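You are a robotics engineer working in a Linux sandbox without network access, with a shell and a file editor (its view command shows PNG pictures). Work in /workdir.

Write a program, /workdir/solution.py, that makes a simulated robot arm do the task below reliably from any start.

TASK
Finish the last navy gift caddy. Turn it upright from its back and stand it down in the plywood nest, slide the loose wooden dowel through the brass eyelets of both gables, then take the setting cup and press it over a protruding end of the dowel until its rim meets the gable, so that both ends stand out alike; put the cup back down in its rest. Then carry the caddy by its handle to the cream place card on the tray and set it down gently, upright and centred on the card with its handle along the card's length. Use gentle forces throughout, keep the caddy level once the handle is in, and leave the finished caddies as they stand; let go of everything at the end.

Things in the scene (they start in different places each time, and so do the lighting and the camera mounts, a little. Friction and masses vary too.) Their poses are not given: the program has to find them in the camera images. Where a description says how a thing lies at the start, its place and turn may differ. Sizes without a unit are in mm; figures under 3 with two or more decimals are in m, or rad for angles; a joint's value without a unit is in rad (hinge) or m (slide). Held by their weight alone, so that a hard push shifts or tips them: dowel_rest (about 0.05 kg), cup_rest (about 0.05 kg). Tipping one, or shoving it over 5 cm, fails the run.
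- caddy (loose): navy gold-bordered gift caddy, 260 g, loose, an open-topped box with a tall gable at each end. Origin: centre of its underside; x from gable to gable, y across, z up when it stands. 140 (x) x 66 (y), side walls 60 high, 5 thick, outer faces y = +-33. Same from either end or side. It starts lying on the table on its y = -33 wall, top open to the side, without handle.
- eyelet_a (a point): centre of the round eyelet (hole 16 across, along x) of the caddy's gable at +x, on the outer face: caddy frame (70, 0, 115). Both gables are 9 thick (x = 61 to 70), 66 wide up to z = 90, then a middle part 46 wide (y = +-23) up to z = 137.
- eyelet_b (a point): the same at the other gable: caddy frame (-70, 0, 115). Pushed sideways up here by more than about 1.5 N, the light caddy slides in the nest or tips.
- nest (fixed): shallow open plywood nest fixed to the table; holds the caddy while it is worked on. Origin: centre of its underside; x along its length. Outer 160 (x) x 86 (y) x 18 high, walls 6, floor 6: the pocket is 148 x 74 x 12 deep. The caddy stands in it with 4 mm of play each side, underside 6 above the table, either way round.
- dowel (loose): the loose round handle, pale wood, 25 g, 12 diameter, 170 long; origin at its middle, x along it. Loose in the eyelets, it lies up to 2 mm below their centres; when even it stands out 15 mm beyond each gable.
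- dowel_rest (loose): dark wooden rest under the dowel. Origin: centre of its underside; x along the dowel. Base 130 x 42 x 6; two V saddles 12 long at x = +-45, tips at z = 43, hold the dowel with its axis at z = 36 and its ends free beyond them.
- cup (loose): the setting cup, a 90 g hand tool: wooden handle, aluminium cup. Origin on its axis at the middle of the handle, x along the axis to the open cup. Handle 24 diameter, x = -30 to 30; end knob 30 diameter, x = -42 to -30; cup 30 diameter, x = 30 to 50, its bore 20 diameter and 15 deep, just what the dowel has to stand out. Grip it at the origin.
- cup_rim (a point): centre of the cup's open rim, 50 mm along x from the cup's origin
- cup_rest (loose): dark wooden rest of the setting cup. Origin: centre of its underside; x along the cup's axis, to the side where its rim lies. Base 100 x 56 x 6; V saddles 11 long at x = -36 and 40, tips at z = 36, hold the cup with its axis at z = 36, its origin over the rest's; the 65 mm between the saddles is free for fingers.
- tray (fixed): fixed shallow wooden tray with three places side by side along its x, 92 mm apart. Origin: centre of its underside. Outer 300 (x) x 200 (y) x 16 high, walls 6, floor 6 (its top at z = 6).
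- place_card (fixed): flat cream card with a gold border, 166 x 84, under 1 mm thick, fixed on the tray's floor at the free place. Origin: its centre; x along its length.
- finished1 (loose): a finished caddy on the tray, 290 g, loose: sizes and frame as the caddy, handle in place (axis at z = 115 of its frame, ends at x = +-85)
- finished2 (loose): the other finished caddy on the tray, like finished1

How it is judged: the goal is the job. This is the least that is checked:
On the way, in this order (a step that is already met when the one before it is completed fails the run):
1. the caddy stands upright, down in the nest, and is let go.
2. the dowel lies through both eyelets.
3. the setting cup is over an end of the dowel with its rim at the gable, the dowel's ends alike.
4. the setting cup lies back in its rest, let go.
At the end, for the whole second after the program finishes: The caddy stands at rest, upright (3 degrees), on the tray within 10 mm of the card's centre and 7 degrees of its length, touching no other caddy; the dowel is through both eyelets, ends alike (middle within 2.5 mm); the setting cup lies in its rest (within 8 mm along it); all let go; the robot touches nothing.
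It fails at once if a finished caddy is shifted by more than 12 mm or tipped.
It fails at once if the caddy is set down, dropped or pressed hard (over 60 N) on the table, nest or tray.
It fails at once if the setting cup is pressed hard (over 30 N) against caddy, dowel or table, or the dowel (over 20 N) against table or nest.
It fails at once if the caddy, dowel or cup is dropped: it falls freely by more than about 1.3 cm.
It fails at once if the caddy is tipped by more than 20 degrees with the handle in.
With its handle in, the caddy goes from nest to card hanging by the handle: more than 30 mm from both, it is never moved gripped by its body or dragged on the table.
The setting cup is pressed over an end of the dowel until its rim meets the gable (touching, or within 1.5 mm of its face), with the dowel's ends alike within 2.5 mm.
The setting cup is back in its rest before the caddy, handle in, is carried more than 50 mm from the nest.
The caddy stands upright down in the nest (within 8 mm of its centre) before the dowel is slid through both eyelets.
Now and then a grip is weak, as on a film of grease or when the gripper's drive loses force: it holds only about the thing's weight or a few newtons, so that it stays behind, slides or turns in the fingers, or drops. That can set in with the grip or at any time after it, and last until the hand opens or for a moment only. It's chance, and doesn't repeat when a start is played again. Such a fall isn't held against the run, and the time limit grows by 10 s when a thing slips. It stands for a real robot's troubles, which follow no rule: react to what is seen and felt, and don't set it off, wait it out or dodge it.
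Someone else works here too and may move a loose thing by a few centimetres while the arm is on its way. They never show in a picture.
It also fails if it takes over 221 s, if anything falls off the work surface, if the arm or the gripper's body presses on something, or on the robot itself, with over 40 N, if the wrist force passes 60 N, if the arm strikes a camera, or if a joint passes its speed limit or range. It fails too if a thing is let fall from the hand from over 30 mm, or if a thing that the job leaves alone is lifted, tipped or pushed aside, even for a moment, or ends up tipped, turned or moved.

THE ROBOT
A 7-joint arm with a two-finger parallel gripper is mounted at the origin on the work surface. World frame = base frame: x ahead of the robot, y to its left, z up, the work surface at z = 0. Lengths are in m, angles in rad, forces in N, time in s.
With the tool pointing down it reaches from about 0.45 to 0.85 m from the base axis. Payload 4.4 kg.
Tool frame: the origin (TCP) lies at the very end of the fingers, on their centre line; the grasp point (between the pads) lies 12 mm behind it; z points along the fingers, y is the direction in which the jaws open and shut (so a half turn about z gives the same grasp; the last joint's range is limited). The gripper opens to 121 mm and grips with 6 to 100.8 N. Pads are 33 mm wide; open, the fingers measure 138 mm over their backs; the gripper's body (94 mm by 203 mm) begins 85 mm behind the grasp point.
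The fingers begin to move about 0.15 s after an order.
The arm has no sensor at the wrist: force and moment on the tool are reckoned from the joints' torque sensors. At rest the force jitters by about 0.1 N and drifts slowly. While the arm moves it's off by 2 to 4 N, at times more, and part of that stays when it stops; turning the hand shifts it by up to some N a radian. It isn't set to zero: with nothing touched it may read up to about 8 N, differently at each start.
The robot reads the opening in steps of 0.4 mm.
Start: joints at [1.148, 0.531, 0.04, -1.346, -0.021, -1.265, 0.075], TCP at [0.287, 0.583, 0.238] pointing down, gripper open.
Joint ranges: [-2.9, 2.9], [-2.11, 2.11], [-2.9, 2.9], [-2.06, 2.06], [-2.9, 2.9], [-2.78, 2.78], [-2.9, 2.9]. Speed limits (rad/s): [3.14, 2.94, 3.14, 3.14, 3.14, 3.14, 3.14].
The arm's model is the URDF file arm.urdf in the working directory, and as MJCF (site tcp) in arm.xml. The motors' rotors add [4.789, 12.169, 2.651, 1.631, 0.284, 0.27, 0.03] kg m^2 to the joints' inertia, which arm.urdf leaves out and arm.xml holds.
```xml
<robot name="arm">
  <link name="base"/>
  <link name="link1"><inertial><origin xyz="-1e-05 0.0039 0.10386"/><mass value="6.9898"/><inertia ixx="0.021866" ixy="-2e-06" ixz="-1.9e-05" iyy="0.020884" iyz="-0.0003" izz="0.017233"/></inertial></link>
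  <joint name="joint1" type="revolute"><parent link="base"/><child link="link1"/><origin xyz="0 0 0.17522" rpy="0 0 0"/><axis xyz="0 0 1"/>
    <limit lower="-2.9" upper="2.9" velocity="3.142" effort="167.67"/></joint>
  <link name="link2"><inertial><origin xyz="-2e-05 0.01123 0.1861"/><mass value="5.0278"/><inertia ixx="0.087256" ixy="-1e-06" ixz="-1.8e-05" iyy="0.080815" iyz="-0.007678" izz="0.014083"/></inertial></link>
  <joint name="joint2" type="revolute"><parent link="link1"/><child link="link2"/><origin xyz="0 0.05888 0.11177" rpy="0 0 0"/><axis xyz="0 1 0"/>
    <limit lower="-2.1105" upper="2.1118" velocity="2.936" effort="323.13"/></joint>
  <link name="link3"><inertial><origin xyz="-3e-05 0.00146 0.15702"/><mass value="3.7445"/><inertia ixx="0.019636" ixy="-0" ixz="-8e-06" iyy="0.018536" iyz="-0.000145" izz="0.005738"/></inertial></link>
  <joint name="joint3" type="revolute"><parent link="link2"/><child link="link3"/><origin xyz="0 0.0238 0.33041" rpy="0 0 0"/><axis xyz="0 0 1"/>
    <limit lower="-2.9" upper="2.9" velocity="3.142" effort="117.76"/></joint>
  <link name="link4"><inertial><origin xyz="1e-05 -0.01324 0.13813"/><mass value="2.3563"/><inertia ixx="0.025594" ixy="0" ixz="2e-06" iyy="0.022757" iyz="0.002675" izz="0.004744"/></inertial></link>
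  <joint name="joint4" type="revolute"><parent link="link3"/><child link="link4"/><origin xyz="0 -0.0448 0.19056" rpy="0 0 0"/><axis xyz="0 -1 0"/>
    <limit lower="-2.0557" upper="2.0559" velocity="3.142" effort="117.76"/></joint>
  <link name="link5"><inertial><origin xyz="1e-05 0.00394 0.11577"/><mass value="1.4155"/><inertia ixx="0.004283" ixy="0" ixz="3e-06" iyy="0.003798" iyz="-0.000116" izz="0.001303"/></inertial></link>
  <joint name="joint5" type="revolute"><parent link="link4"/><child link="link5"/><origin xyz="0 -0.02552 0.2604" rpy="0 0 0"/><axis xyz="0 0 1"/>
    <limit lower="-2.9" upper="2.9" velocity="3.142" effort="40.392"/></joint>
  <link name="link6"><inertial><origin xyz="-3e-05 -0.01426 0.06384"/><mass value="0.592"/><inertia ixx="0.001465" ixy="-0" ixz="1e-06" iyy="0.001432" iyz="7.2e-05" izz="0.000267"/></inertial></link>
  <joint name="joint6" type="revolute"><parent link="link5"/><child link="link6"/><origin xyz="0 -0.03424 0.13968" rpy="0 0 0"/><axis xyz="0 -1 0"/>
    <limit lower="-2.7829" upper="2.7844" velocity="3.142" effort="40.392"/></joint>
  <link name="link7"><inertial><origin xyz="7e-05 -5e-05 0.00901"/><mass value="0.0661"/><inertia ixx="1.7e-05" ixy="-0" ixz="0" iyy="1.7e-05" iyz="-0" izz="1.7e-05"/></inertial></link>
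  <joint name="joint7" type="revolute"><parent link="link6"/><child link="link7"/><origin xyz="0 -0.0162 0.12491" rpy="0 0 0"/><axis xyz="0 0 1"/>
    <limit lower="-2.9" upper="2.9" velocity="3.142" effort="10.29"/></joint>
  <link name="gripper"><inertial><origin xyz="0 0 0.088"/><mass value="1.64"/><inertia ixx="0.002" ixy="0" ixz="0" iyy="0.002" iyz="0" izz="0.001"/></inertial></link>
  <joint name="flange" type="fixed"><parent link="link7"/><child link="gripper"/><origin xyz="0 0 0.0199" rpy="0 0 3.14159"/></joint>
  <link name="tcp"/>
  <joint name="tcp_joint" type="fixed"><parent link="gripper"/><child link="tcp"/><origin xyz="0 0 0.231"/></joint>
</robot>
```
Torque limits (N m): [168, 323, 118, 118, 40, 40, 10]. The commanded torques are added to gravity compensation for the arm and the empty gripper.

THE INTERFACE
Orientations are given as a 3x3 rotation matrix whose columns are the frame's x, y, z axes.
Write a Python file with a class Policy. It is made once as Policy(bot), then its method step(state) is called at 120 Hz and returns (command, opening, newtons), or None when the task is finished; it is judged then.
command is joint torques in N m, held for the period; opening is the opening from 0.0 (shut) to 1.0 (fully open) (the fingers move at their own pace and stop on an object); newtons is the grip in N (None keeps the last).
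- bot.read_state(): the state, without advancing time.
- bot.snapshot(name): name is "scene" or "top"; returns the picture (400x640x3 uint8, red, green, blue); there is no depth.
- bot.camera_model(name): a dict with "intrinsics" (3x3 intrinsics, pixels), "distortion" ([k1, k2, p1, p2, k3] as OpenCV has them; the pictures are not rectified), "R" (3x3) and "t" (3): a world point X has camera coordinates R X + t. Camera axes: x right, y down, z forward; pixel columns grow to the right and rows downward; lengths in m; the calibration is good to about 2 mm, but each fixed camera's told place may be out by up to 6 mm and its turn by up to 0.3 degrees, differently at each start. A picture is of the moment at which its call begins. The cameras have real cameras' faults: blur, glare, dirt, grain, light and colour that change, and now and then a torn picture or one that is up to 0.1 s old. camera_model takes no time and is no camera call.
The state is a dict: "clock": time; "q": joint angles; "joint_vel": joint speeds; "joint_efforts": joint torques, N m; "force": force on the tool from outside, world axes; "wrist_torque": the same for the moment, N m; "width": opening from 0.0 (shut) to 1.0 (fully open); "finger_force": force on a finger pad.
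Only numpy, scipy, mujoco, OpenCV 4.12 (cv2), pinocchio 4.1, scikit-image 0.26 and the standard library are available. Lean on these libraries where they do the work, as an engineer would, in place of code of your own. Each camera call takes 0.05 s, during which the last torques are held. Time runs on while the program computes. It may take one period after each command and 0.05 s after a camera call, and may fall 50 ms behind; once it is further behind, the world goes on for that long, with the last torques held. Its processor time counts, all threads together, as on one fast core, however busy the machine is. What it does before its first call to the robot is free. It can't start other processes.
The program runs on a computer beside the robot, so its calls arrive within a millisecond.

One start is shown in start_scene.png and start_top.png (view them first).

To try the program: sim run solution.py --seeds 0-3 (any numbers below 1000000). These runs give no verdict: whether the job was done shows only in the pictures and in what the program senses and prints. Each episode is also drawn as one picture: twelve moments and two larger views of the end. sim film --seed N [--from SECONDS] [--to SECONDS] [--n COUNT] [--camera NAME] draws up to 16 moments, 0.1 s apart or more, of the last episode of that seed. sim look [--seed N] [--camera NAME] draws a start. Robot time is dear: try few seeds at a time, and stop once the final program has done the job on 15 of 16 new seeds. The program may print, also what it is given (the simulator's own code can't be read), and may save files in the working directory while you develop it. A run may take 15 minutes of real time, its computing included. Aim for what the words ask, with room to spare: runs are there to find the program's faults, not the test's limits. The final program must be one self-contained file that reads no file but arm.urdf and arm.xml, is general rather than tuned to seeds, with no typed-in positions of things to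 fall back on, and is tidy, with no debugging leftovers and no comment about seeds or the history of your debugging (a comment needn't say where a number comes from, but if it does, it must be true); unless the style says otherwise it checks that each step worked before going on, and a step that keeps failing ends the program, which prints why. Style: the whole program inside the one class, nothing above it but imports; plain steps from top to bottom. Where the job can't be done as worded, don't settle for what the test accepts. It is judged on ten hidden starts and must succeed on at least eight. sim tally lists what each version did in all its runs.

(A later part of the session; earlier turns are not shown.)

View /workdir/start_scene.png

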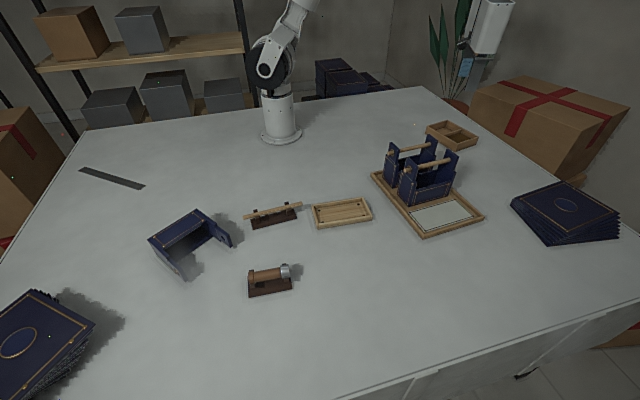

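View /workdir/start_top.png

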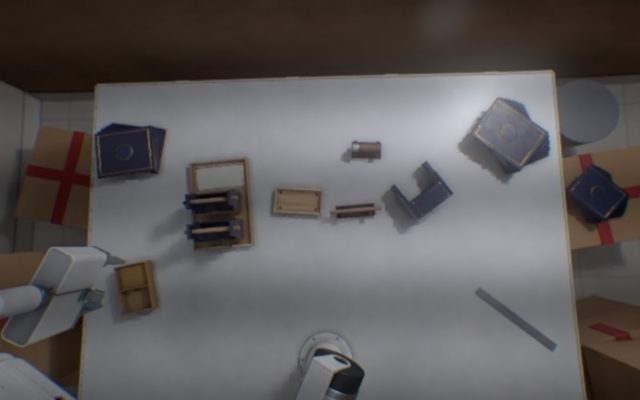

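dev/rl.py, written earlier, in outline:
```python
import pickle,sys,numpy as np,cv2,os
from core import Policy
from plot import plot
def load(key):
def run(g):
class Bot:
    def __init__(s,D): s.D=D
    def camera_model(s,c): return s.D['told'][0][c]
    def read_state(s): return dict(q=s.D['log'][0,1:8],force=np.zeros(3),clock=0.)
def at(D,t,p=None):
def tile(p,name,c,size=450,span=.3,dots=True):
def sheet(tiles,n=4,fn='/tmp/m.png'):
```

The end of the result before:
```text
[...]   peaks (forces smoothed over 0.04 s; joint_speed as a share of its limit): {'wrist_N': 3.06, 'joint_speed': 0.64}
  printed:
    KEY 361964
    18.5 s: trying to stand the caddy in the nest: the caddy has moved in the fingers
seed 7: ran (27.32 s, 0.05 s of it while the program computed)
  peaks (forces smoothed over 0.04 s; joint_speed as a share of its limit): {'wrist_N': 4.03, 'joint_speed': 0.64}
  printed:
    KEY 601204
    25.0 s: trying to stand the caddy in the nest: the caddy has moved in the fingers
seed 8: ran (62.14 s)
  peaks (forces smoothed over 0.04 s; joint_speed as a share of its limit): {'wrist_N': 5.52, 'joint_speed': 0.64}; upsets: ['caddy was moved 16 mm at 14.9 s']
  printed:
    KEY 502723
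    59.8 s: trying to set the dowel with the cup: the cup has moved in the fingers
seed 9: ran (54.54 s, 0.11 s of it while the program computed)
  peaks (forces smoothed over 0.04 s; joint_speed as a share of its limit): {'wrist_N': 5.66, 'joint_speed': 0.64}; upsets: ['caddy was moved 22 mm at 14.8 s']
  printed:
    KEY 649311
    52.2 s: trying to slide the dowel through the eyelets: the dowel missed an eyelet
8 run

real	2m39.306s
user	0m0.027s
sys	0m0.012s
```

```bash
cd /workdir; for k in 538986 161582 902201 361964 601204 502723 649311; do echo == $k; T=11 python dev/rl.py $k; done; cat > dev/last.py <<'E'
from rl import *
T=[]
for k in sys.argv[1:]:
    D=load(k); p=at(D,D['view'][-2]['t']); n=next(iter(p.held),'caddy'); T+=[tile(p,n,c) for c in p.CAMERAS]
sheet(T)
E
python dev/last.py 538986 902201 502723 361964 601204 649311
```

View /tmp/m.png

```text
== 538986
11.3 fingers 0.913
11.6 DONE calibrate the cameras
12.2 plan caddy 3.670 [-0.2   1.35 -0.02 -0.58 -0.69 -2.    2.36] [[0.0, -0.5, -0.866], [-0.066, -0.006, 0.078]]
18.6 find ['caddy'] [((0.67), 0.46), ((0.13), 0.43), ((0.39), 0.41)]
18.6 apart 0.019
19.1 plan caddy 3.940 [-0.21  1.44 -0.01 -0.38 -0.74 -2.07  2.27] [[0.0, -0.5, -0.866], [-0.066, -0.006, 0.078]]
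20.5 find ['caddy'] [((0.65), 0.48), ((0.09), 0.44), ((0.48), 0.4)]
20.5 apart 0.001
22.0 gap 8.892 44.994
22.9 inspect caddy 0.668 [ -0.    -2.15  -0.2  -17.69   0.    -0.  ]
28.7 inspect caddy 0.935 [ 0.   -0.88  0.86 -2.35 -0.   -0.  ]
31.2 inspect caddy 0.869 [-0.   -2.06 -1.54 -2.69 -0.   -0.  ]
36.4 inspect caddy 0.890 [ 0.   -0.17 -0.59  2.62  0.    0.  ]
39.0 set down caddy -0.253
43.0 standing 0.809 [-0.02 -0.41  0.    0.    0.   -1.04]
43.0 DONE stand the caddy in the nest
44.8 plan dowel 4.590 [-0.18  0.55 -0.02 -1.77 -0.04 -1.07  1.42] [[-0.0, -0.247, -0.969], [0.079, -0.003, -0.012]]
46.6 find ['dowel_rest', 'dowel'] [((0.92), 0.56), ((0.44), 0.47), ((0.43), 0.44)]
46.6 axial dowel [-0.52  0.    0.  ]
46.6 apart 0.001
48.1 gap 11.212 30.000
49.1 inspect dowel 0.896 [-1.14 -0.02  0.09  0.    2.95  0.75]
50.2 inspect dowel 0.930 [-0.52 -0.01  0.04  0.    6.56  1.67]
51.6 inspect dowel 0.867 [ 0.09 -0.01  0.02  0.    7.01  1.79]
53.5 threading 0.855 [ 0.03 -0.35  0.    0.    0.   -0.38]
57.4 threading 0.800 [ 0.07 -0.09  0.    0.    0.    3.35]
60.9 handle 0.839 0.874 [ 0.12 -0.4   0.    0.    0.   -0.78] 9.000 [ 11.32   0.   113.  ]
60.9 DONE slide the dowel through the eyelets
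61.5 plan cup 3.410 [ 0.1   0.71 -0.52 -1.61  0.65 -0.69  0.9 ] [[0.0, -0.296, -0.955], [0.0, -0.004, -0.011]]
63.3 find ['cup_rest', 'cup'] [((0.94), 0.5), ((0.52), 0.47), ((0.15), 0.46)]
63.4 axial cup [-0.09  0.    0.  ]
63.4 apart 0.000
64.9 gap 23.584 29.994
65.9 inspect cup 0.717 [ 0.06  0.19  0.6   0.    5.69 -1.76]
67.0 inspect cup 0.484 [ 0.26  0.18  0.59 -0.   13.89 -4.3 ]
== 161582
11.2 fingers 0.901
11.5 DONE calibrate the cameras
12.1 plan caddy 3.660 [ 0.06  1.   -0.14 -1.5  -0.9  -1.28  2.46] [[0.0, -0.5, -0.866], [-0.066, -0.006, 0.078]]
18.6 find ['caddy'] [((0.7), 0.43), ((0.86), 0.41), ((0.48), 0.35)]
18.6 apart 0.025
19.1 plan caddy 2.280 [ 0.09  0.98 -0.14 -1.54 -0.88 -1.28  2.5 ] [[0.0, -0.5, -0.866], [-0.066, -0.006, 0.078]]
21.4 find ['caddy'] [((0.68), 0.45), ((0.37), 0.45), ((0.19), 0.42)]
21.4 apart 0.177
21.6 plan caddy 5.520 [-0.65  1.03  0.69 -1.04 -0.39 -1.93 -2.81] [[0.0, -0.766, -0.643], [0.066, -0.009, 0.08]]
28.5 find ['caddy'] [((0.62), 0.27), ((0.17), 0.26), ((0.21), 0.25)]
28.5 apart 0.141
== 902201
11.6 plan caddy 3.520 [-0.03  0.81 -0.05 -1.54 -0.42 -1.37  2.61] [[0.0, -0.766, -0.643], [0.066, -0.009, 0.08]]
17.9 find ['caddy'] [((0.78), 0.69), ((0.69), 0.61), ((0.36), 0.6)]
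17.9 apart 0.000
19.4 gap 8.892 44.997
20.4 inspect caddy 0.769 [ -0.    -0.45   0.21 -15.68   0.     0.  ]
23.0 inspect caddy 0.970 [ 0.   -0.24  0.58 -0.59  0.   -0.  ]
24.9 inspect caddy 0.838 [ -0.    -1.64  -0.   -14.48   0.     0.  ]
27.0 inspect caddy 0.721 [-0.   -1.03  0.46 -6.02  0.   -0.  ]
29.6 set down caddy -0.327
33.6 standing 0.908 [ 0.13 -0.2   0.    0.    0.    2.5 ]
33.6 DONE stand the caddy in the nest
35.4 plan dowel 5.060 [ 0.12  0.69 -0.62 -1.74  0.35 -1.09  1.07] [[-0.0, 0.247, -0.969], [-0.079, 0.003, -0.012]]
37.0 find ['dowel_rest', 'dowel'] [((0.96), 0.53), ((0.52), 0.43), ((0.44), 0.41)]
37.1 axial dowel [-0.27 -0.    0.  ]
37.1 apart 0.000
38.6 gap 11.212 29.998
39.5 inspect dowel 0.936 [-0.4  -0.17  0.65  0.    3.72  0.95]
40.4 inspect dowel 0.936 [-0.54 -0.09  0.34 -0.   -1.41 -0.36]
41.8 inspect dowel 0.766 [-0.61  0.12 -0.45 -0.   -3.19 -0.81]
43.8 threading 0.911 [0.27 0.03 0.   0.   0.   7.31]
47.7 threading 0.885 [ 0.62  0.27  0.    0.    0.   -3.35]
51.1 handle 0.876 0.810 [-0.04 -0.84  0.    0.    0.    0.94] 9.000 [  8.5  -0.  113. ]
51.1 DONE slide the dowel through the eyelets
51.5 plan cup 2.780 [ 0.12  0.71 -0.52 -1.6   0.68 -0.72  0.75] [[-0.0, -0.296, -0.955], [-0.0, -0.004, -0.011]]
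53.3 find ['cup_rest', 'cup'] [((0.52), 0.53), ((0.88), 0.49), ((0.33), 0.41)]
53.4 axial cup [-0.9  0.   0. ]
53.4 apart 0.001
54.9 gap 23.584 30.000
55.9 inspect cup 0.584 [-0.69  0.    0.    0.    5.45 -1.69]
57.1 inspect cup 0.000 [-0.  0. -0.  0.  0.  0.]
== 361964
11.3 DONE calibrate the cameras
11.9 plan caddy 4.630 [ 0.24  1.26 -0.69 -1.23 -0.27 -1.3  -0.99] [[-0.0, -0.5, -0.866], [-0.066, -0.006, 0.078]]
16.1 find ['caddy'] [((0.88), 0.49), ((0.62), 0.4), ((0.77), 0.39)]
16.1 apart 0.000
17.6 gap 8.892 44.999
18.5 inspect caddy 0.663 [ -0.   -11.66   3.34 -55.59  -0.    -0.  ]
== 601204
11.1 DONE calibrate the cameras
11.6 plan caddy 3.400 [-0.01  0.84 -0.05 -1.46 -0.45 -1.38  2.55] [[0.0, -0.766, -0.643], [0.066, -0.009, 0.08]]
17.9 find ['caddy'] [((0.73), 0.63), ((0.29), 0.6), ((0.52), 0.58)]
17.9 apart 0.000
19.4 gap 8.892 45.000
20.4 inspect caddy 0.803 [ 0.   -0.58 -0.43 -5.58  0.    0.  ]
23.1 inspect caddy 0.970 [ 0.   -0.39 -0.13 -3.92  0.   -0.  ]
25.0 inspect caddy 0.000 [ 0. -0. -0.  0.  0.  0.]
== 502723
11.2 fingers 0.912
11.6 DONE calibrate the cameras
12.2 plan caddy 4.190 [ 0.54  0.91 -0.7  -1.77 -0.15 -0.87  2.04] [[0.0, -0.766, -0.643], [0.066, -0.009, 0.08]]
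18.0 find ['caddy'] [((0.91), 0.68), ((0.4), 0.59), ((0.33), 0.56)]
18.0 apart 0.016
18.6 plan caddy 2.750 [ 0.56  0.92 -0.7  -1.74 -0.14 -0.9   2.04] [[0.0, -0.766, -0.643], [0.066, -0.009, 0.08]]
19.8 find ['caddy'] [((0.88), 0.64), ((0.44), 0.63), ((0.43), 0.58)]
19.8 apart 0.000
21.3 gap 8.892 44.997
22.2 inspect caddy 0.936 [-0.   -0.23 -0.33 -5.51 -0.   -0.  ]
24.6 inspect caddy 0.936 [ 0.    0.36  1.19  0.32 -0.    0.  ]
26.4 inspect caddy 0.768 [ 0.    0.16  1.17 17.89 -0.   -0.  ]
28.3 inspect caddy 0.818 [ 0.   -0.88  0.11 -2.41  0.   -0.  ]
31.0 set down caddy -0.707
34.9 standing 0.912 [-0.14 -0.47  0.    0.    0.   -0.97]
34.9 DONE stand the caddy in the nest
36.6 plan dowel 4.890 [ 0.17  0.7  -0.62 -1.73  0.35 -1.09  1.05] [[-0.0, 0.247, -0.969], [-0.079, 0.003, -0.012]]
38.4 find ['dowel_rest', 'dowel'] [((0.83), 0.54), ((0.57), 0.5), ((0.6), 0.48)]
38.4 axial dowel [ 4.71 -0.    0.  ]
38.4 apart 0.005
39.9 gap 11.212 29.997
40.9 inspect dowel 0.934 [-0.01  0.13  0.51 -0.   -6.04  1.54]
41.8 inspect dowel 0.934 [ 0.87  0.11  0.44  0.   -8.82  2.25]
43.1 inspect dowel 0.875 [  1.18   0.17   0.66  -0.   -10.54   2.69]
45.1 threading 0.924 [ 0.   -0.25  0.    0.    0.    2.44]
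49.0 threading 0.922 [ 0.31  0.01  0.    0.    0.   -5.28]
52.4 handle 0.919 0.895 [-0.13 -0.62  0.    0.    0.   -1.3 ] 9.000 [  8.09   0.   113.  ]
52.4 DONE slide the dowel through the eyelets
52.8 plan cup 2.930 [-0.24  0.58  0.01 -1.69  0.15 -0.59  1.16] [[0.0, -0.296, -0.955], [0.0, -0.004, -0.011]]
54.6 find ['cup_rest', 'cup'] [((0.94), 0.54), ((0.7), 0.49), ((0.6), 0.41)]
54.6 axial cup [ 0.5 -0.   0. ]
54.6 apart 0.001
56.1 gap 23.584 30.000
57.1 inspect cup 0.804 [ 0.85  0.18  0.59  0.   -0.22  0.07]
58.3 inspect cup 0.692 [ 0.95  0.02  0.06  0.   -5.34  1.65]
59.8 inspect cup 0.353 [ 0.91 -0.02 -0.06  0.    2.75 -0.85]
== 649311
11.2 DONE calibrate the cameras
11.8 plan caddy 3.640 [ 0.04  1.04 -0.12 -1.37 -0.87 -1.35  2.41] [[0.0, -0.5, -0.866], [-0.066, -0.006, 0.078]]
18.1 find ['caddy'] [((0.87), 0.66), ((0.67), 0.57), ((0.66), 0.51)]
18.1 apart 0.021
18.7 plan caddy 2.300 [-0.02  0.93 -0.12 -1.47 -0.79 -1.2   2.34] [[0.0, -0.643, -0.766], [-0.066, -0.008, 0.079]]
19.9 find ['caddy'] [((0.9), 0.57), ((0.55), 0.5), ((0.87), 0.47)]
19.9 apart 0.000
21.4 gap 8.892 44.997
22.4 inspect caddy 0.876 [  0.    -0.16   0.32 -11.86   0.    -0.  ]
25.2 inspect caddy 0.958 [ 0.   -0.99 -0.48 -1.5   0.    0.  ]
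27.0 inspect caddy 0.897 [-0.   -1.82 -2.5  -2.88 -0.   -0.  ]
30.7 inspect caddy 0.927 [ 0.   -0.46 -1.58 -1.14  0.   -0.  ]
33.2 set down caddy 0.589
37.4 standing 0.910 [-0.07 -0.2   0.    0.    0.   -3.45]
37.4 DONE stand the caddy in the nest
39.2 plan dowel 4.340 [-0.27  0.57 -0.02 -1.73 -0.03 -1.09  1.44] [[0.0, 0.247, -0.969], [-0.08, 0.003, -0.012]]
41.2 find ['dowel_rest', 'dowel'] [((0.74), 0.6), ((0.49), 0.5), ((0.74), 0.49)]
41.2 axial dowel [-7.43  0.    0.  ]
41.2 apart 0.008
42.7 gap 11.212 30.000
43.7 inspect dowel 0.905 [-0.51  0.08 -0.33  0.    4.3   1.1 ]
44.7 inspect dowel 0.894 [-1.17  0.1  -0.38  0.    7.29  1.86]
46.4 inspect dowel 0.710 [-1.35 -0.1   0.4  -0.    7.09  1.81]
48.4 threading 0.929 [-0.13 -0.26  0.    0.    0.   -4.52]
52.2 threading 0.856 [ -2.99  -4.78   0.     0.     0.   -46.05]
```

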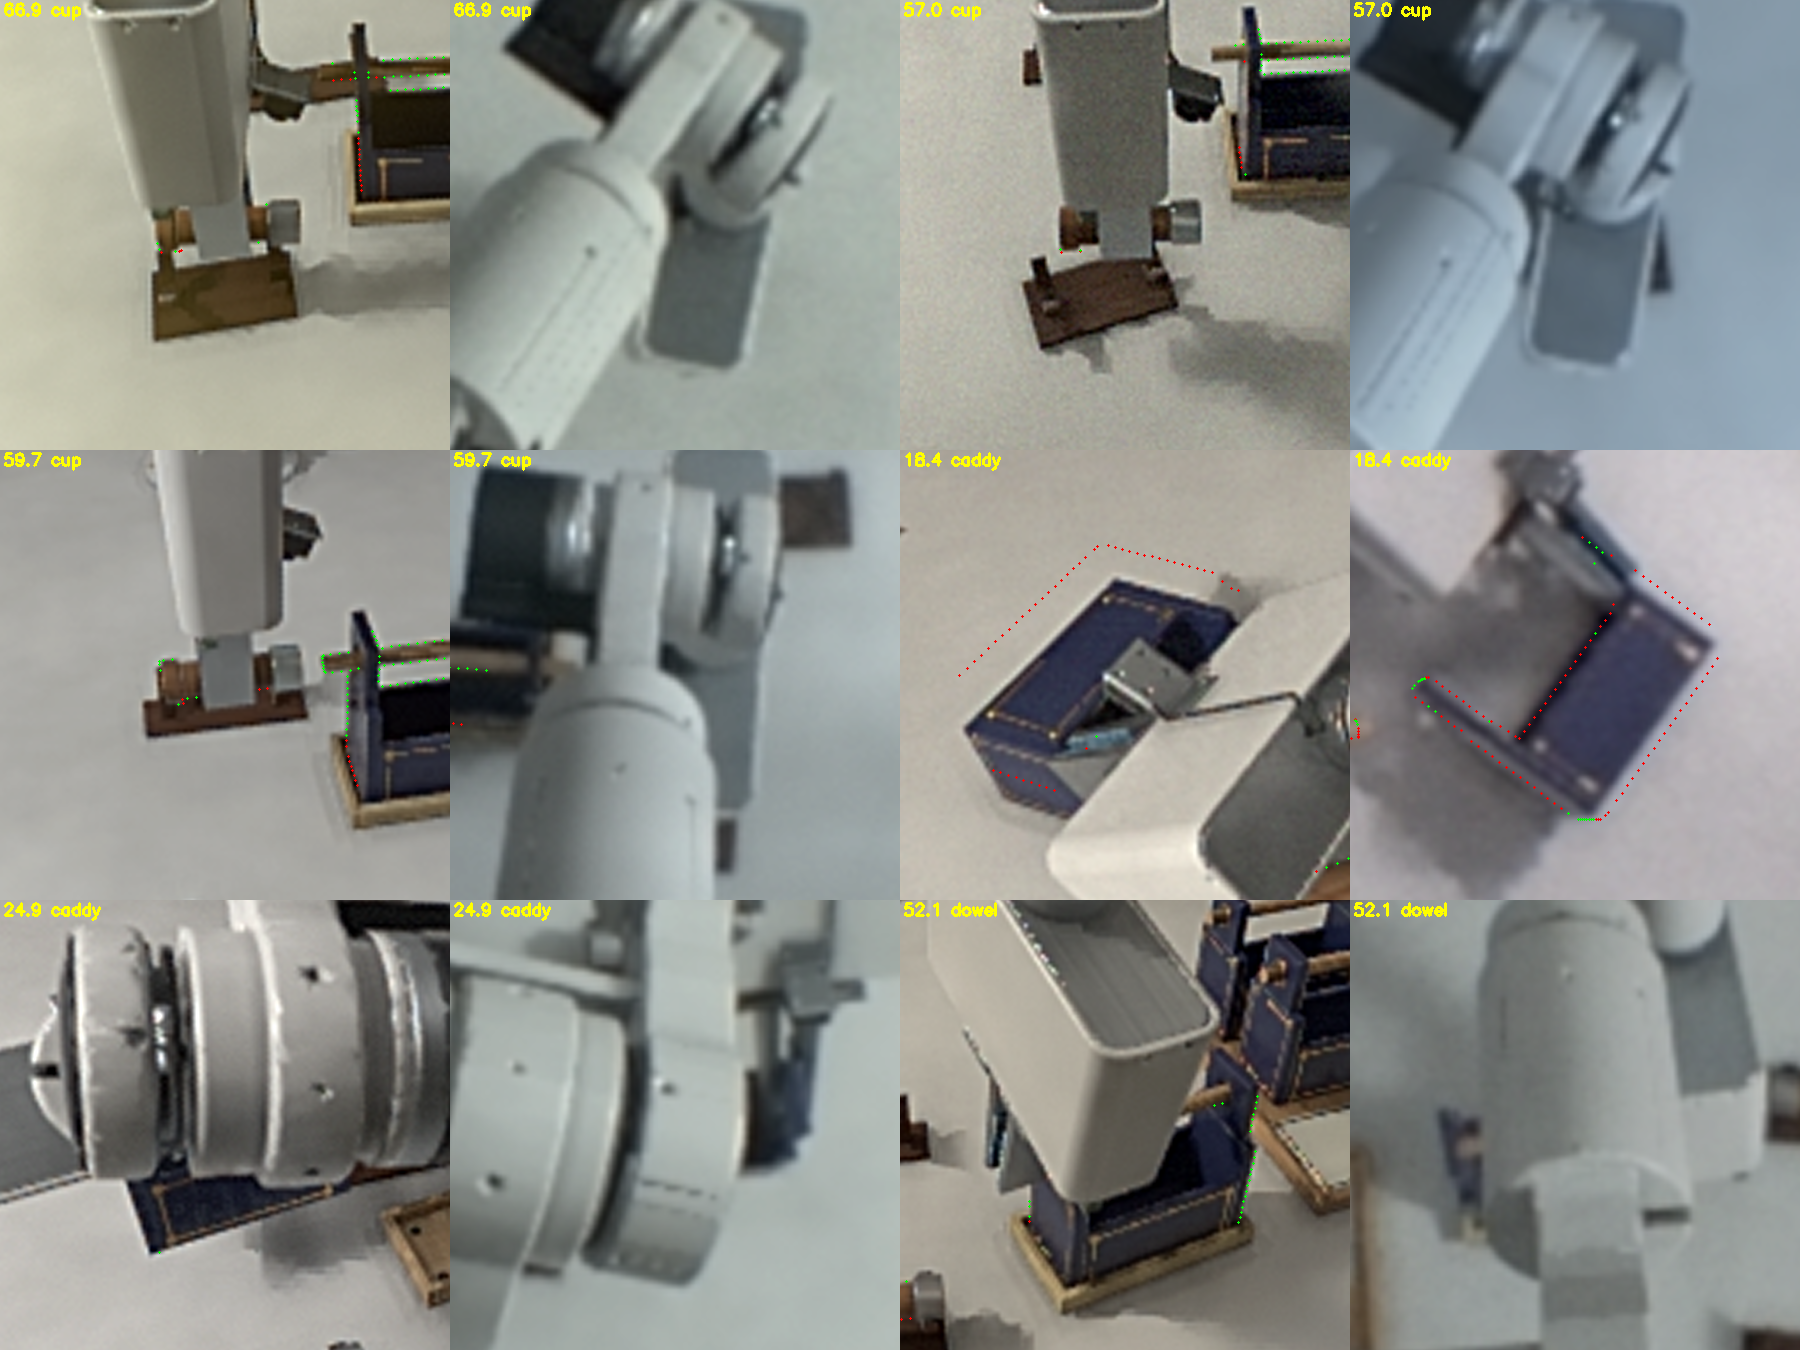

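```bash
cd /workdir/dev; cat > tp3.py <<'E'
from rl import *
def why(p,n,opts,gap):
  opts=list(opts)
  for sw in (0,-.7,.7):
    for k,(grasp,route,cost) in enumerate(opts):
        pose=p.poses[n]@grasp; a=p.posture(p.raised(pose,p.HOVER),sw)
        h=f'{sw} {k} side{grasp[0,3]:.2f} lean{grasp[1,2]:.2f} toolz{(route[-1]@grasp)[:3,2]}'
        if (route[-1]@grasp)[0,2]>0 and not ALL: continue
        if a is None: print(h,'no posture'); continue
        legs=[[a]]
        for g in [pose]+[s@grasp for s in route]:
            legs.append(p.trace(legs[-1][-1],g,.04))
            if legs[-1] is None: break
        if legs[-1] is None: print(h,'leg',len(legs)-1,a,legs[-2][-1]); continue
        room=[p.clearance(legs[1],gap,[n])]; p.held={n:np.linalg.inv(grasp)}
        room+=[p.clearance(l,.015,[],carried=l is not legs[2] and l is not legs[-1]) for l in legs[2:]]; p.held={}
        print(h,np.array(room)*1e3,round(p.slack(np.vstack(legs)),2))
ALL=0
if __name__=='__main__':
    D=load('967969'); p=at(D,11); why(p,'caddy',p.caddy_options(),.04)
E
python tp3.py; python rl.py 361964 c 16 21;  python rl.py 361964 caddy 16 21 .3
```

View /tmp/p.png

```text
0 1 side-0.07 lean-0.77 toolz[-0.76  0.1  -0.64] leg 4 [-0.28  1.2   0.01 -0.64 -0.45 -1.84  2.44] [-0.53  0.72  0.08 -1.25 -0.06 -1.18  0.98]
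0 3 side-0.07 lean-0.77 toolz[-0.76  0.1  -0.64] leg 4 [-0.28  1.2   0.01 -0.64 -0.45 -1.84 -0.7 ] [-0.53  0.72  0.08 -1.25 -0.06 -1.18 -2.16]
0 5 side-0.07 lean-0.64 toolz[-0.64  0.08 -0.77] leg 4 [-0.25  1.39  0.02 -0.35 -0.59 -2.08  2.36] [-0.53  0.71  0.08 -1.25 -0.06 -1.18  0.98]
0 7 side-0.07 lean-0.64 toolz[-0.64  0.08 -0.77] leg 4 [-0.25  1.39  0.02 -0.35 -0.59 -2.08 -0.78] [-0.53  0.71  0.08 -1.25 -0.06 -1.18 -2.17]
0 9 side-0.07 lean-0.50 toolz[-0.5   0.07 -0.87] no posture
0 11 side-0.07 lean-0.50 toolz[-0.5   0.07 -0.87] no posture
0 13 side0.07 lean-0.77 toolz[-0.76  0.1  -0.64] leg 4 [-0.14  1.   -0.   -1.08 -0.36 -1.66  2.65] [-0.39  0.54  0.06 -1.58 -0.03 -1.02  1.1 ]
0 15 side0.07 lean-0.77 toolz[-0.76  0.1  -0.64] leg 4 [-0.14  1.   -0.   -1.08 -0.36 -1.66 -0.5 ] [-0.39  0.54  0.06 -1.58 -0.03 -1.02 -2.05]
0 17 side0.07 lean-0.64 toolz[-0.64  0.08 -0.77] [-1.12 -1.12 10.9   0.65 15.   15.  ] 0.14
0 19 side0.07 lean-0.64 toolz[-0.64  0.08 -0.77] leg 4 [-0.12  1.12 -0.   -0.94 -0.43 -1.85 -0.5 ] [-0.4   0.54  0.06 -1.58 -0.04 -1.02 -2.05]
0 21 side0.07 lean-0.50 toolz[-0.5   0.07 -0.87] [-5.38 -5.38  1.49  2.54 15.   15.  ] 0.17
0 23 side0.07 lean-0.50 toolz[-0.5   0.07 -0.87] leg 4 [-0.1   1.26 -0.   -0.78 -0.51 -2.03 -0.52] [-0.4   0.54  0.06 -1.59 -0.04 -1.02 -2.05]
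-0.7 1 side-0.07 lean-0.77 toolz[-0.76  0.1  -0.64] leg 4 [-0.17  1.34 -0.58 -0.51  0.04 -1.83  2.26] [-0.26  0.87 -0.51 -1.11  0.4  -1.25  0.69]
-0.7 3 side-0.07 lean-0.77 toolz[-0.76  0.1  -0.64] leg 4 [-0.17  1.34 -0.58 -0.51  0.04 -1.83 -0.88] [-0.26  0.87 -0.51 -1.11  0.4  -1.25 -2.46]
-0.7 5 side-0.07 lean-0.64 toolz[-0.64  0.08 -0.77] no posture
-0.7 7 side-0.07 lean-0.64 toolz[-0.64  0.08 -0.77] no posture
-0.7 9 side-0.07 lean-0.50 toolz[-0.5   0.07 -0.87] no posture
-0.7 11 side-0.07 lean-0.50 toolz[-0.5   0.07 -0.87] no posture
-0.7 13 side0.07 lean-0.77 toolz[-0.76  0.1  -0.64] leg 4 [ 0.07  1.18 -0.6  -0.95  0.08 -1.64  2.35] [-0.05  0.71 -0.54 -1.44  0.39 -1.1   0.76]
-0.7 15 side0.07 lean-0.77 toolz[-0.76  0.1  -0.64] leg 4 [ 0.07  1.18 -0.6  -0.95  0.08 -1.64 -0.79] [-0.05  0.71 -0.54 -1.44  0.39 -1.1  -2.38]
-0.7 17 side0.07 lean-0.64 toolz[-0.64  0.08 -0.77] [-1.12 -1.12 10.9   0.65 15.   15.  ] 0.23
-0.7 19 side0.07 lean-0.64 toolz[-0.64  0.08 -0.77] leg 4 [ 0.06  1.29 -0.6  -0.81  0.01 -1.81 -0.77] [-0.05  0.71 -0.54 -1.45  0.39 -1.09 -2.38]
-0.7 21 side0.07 lean-0.50 toolz[-0.5   0.07 -0.87] [-5.38 -5.38  1.49  2.54 15.   15.  ] 0.27
-0.7 23 side0.07 lean-0.50 toolz[-0.5   0.07 -0.87] leg 4 [ 0.05  1.41 -0.6  -0.66 -0.06 -1.98 -0.77] [-0.05  0.71 -0.54 -1.45  0.39 -1.09 -2.38]
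0.7 1 side-0.07 lean-0.77 toolz[-0.76  0.1  -0.64] leg 4 [-0.49  1.14  0.63 -0.8  -0.9  -1.96  2.65] [-0.91  0.69  0.74 -1.41 -0.47 -1.23  1.3 ]
0.7 3 side-0.07 lean-0.77 toolz[-0.76  0.1  -0.64] leg 4 [-0.49  1.14  0.63 -0.8  -0.9  -1.96 -0.49] [-0.91  0.69  0.74 -1.41 -0.47 -1.23 -1.85]
0.7 5 side-0.07 lean-0.64 toolz[-0.64  0.08 -0.77] leg 4 [-0.39  1.3   0.62 -0.53 -1.07 -2.15  2.52] [-0.92  0.69  0.74 -1.41 -0.48 -1.22  1.3 ]
0.7 7 side-0.07 lean-0.64 toolz[-0.64  0.08 -0.77] leg 4 [-0.39  1.3   0.62 -0.53 -1.07 -2.15 -0.62] [-0.92  0.69  0.74 -1.41 -0.48 -1.22 -1.84]
0.7 9 side-0.07 lean-0.50 toolz[-0.5   0.07 -0.87] no posture
0.7 11 side-0.07 lean-0.50 toolz[-0.5   0.07 -0.87] no posture
0.7 13 side0.07 lean-0.77 toolz[-0.76  0.1  -0.64] no posture
0.7 15 side0.07 lean-0.77 toolz[-0.76  0.1  -0.64] leg 4 [-0.46  0.96  0.63 -1.23 -0.71 -1.81 -0.21] [-0.85  0.5   0.73 -1.73 -0.38 -1.06 -1.72]
0.7 17 side0.07 lean-0.64 toolz[-0.64  0.08 -0.77] no posture
0.7 19 side0.07 lean-0.64 toolz[-0.64  0.08 -0.77] leg 4 [-0.39  1.08  0.63 -1.08 -0.79 -2.   -0.22] [-0.86  0.5   0.74 -1.74 -0.38 -1.05 -1.71]
0.7 21 side0.07 lean-0.50 toolz[-0.5   0.07 -0.87] no posture
0.7 23 side0.07 lean-0.50 toolz[-0.5   0.07 -0.87] leg 4 [-0.34  1.2   0.63 -0.93 -0.88 -2.19 -0.26] [-0.88  0.5   0.76 -1.74 -0.39 -1.05 -1.7 ]
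```

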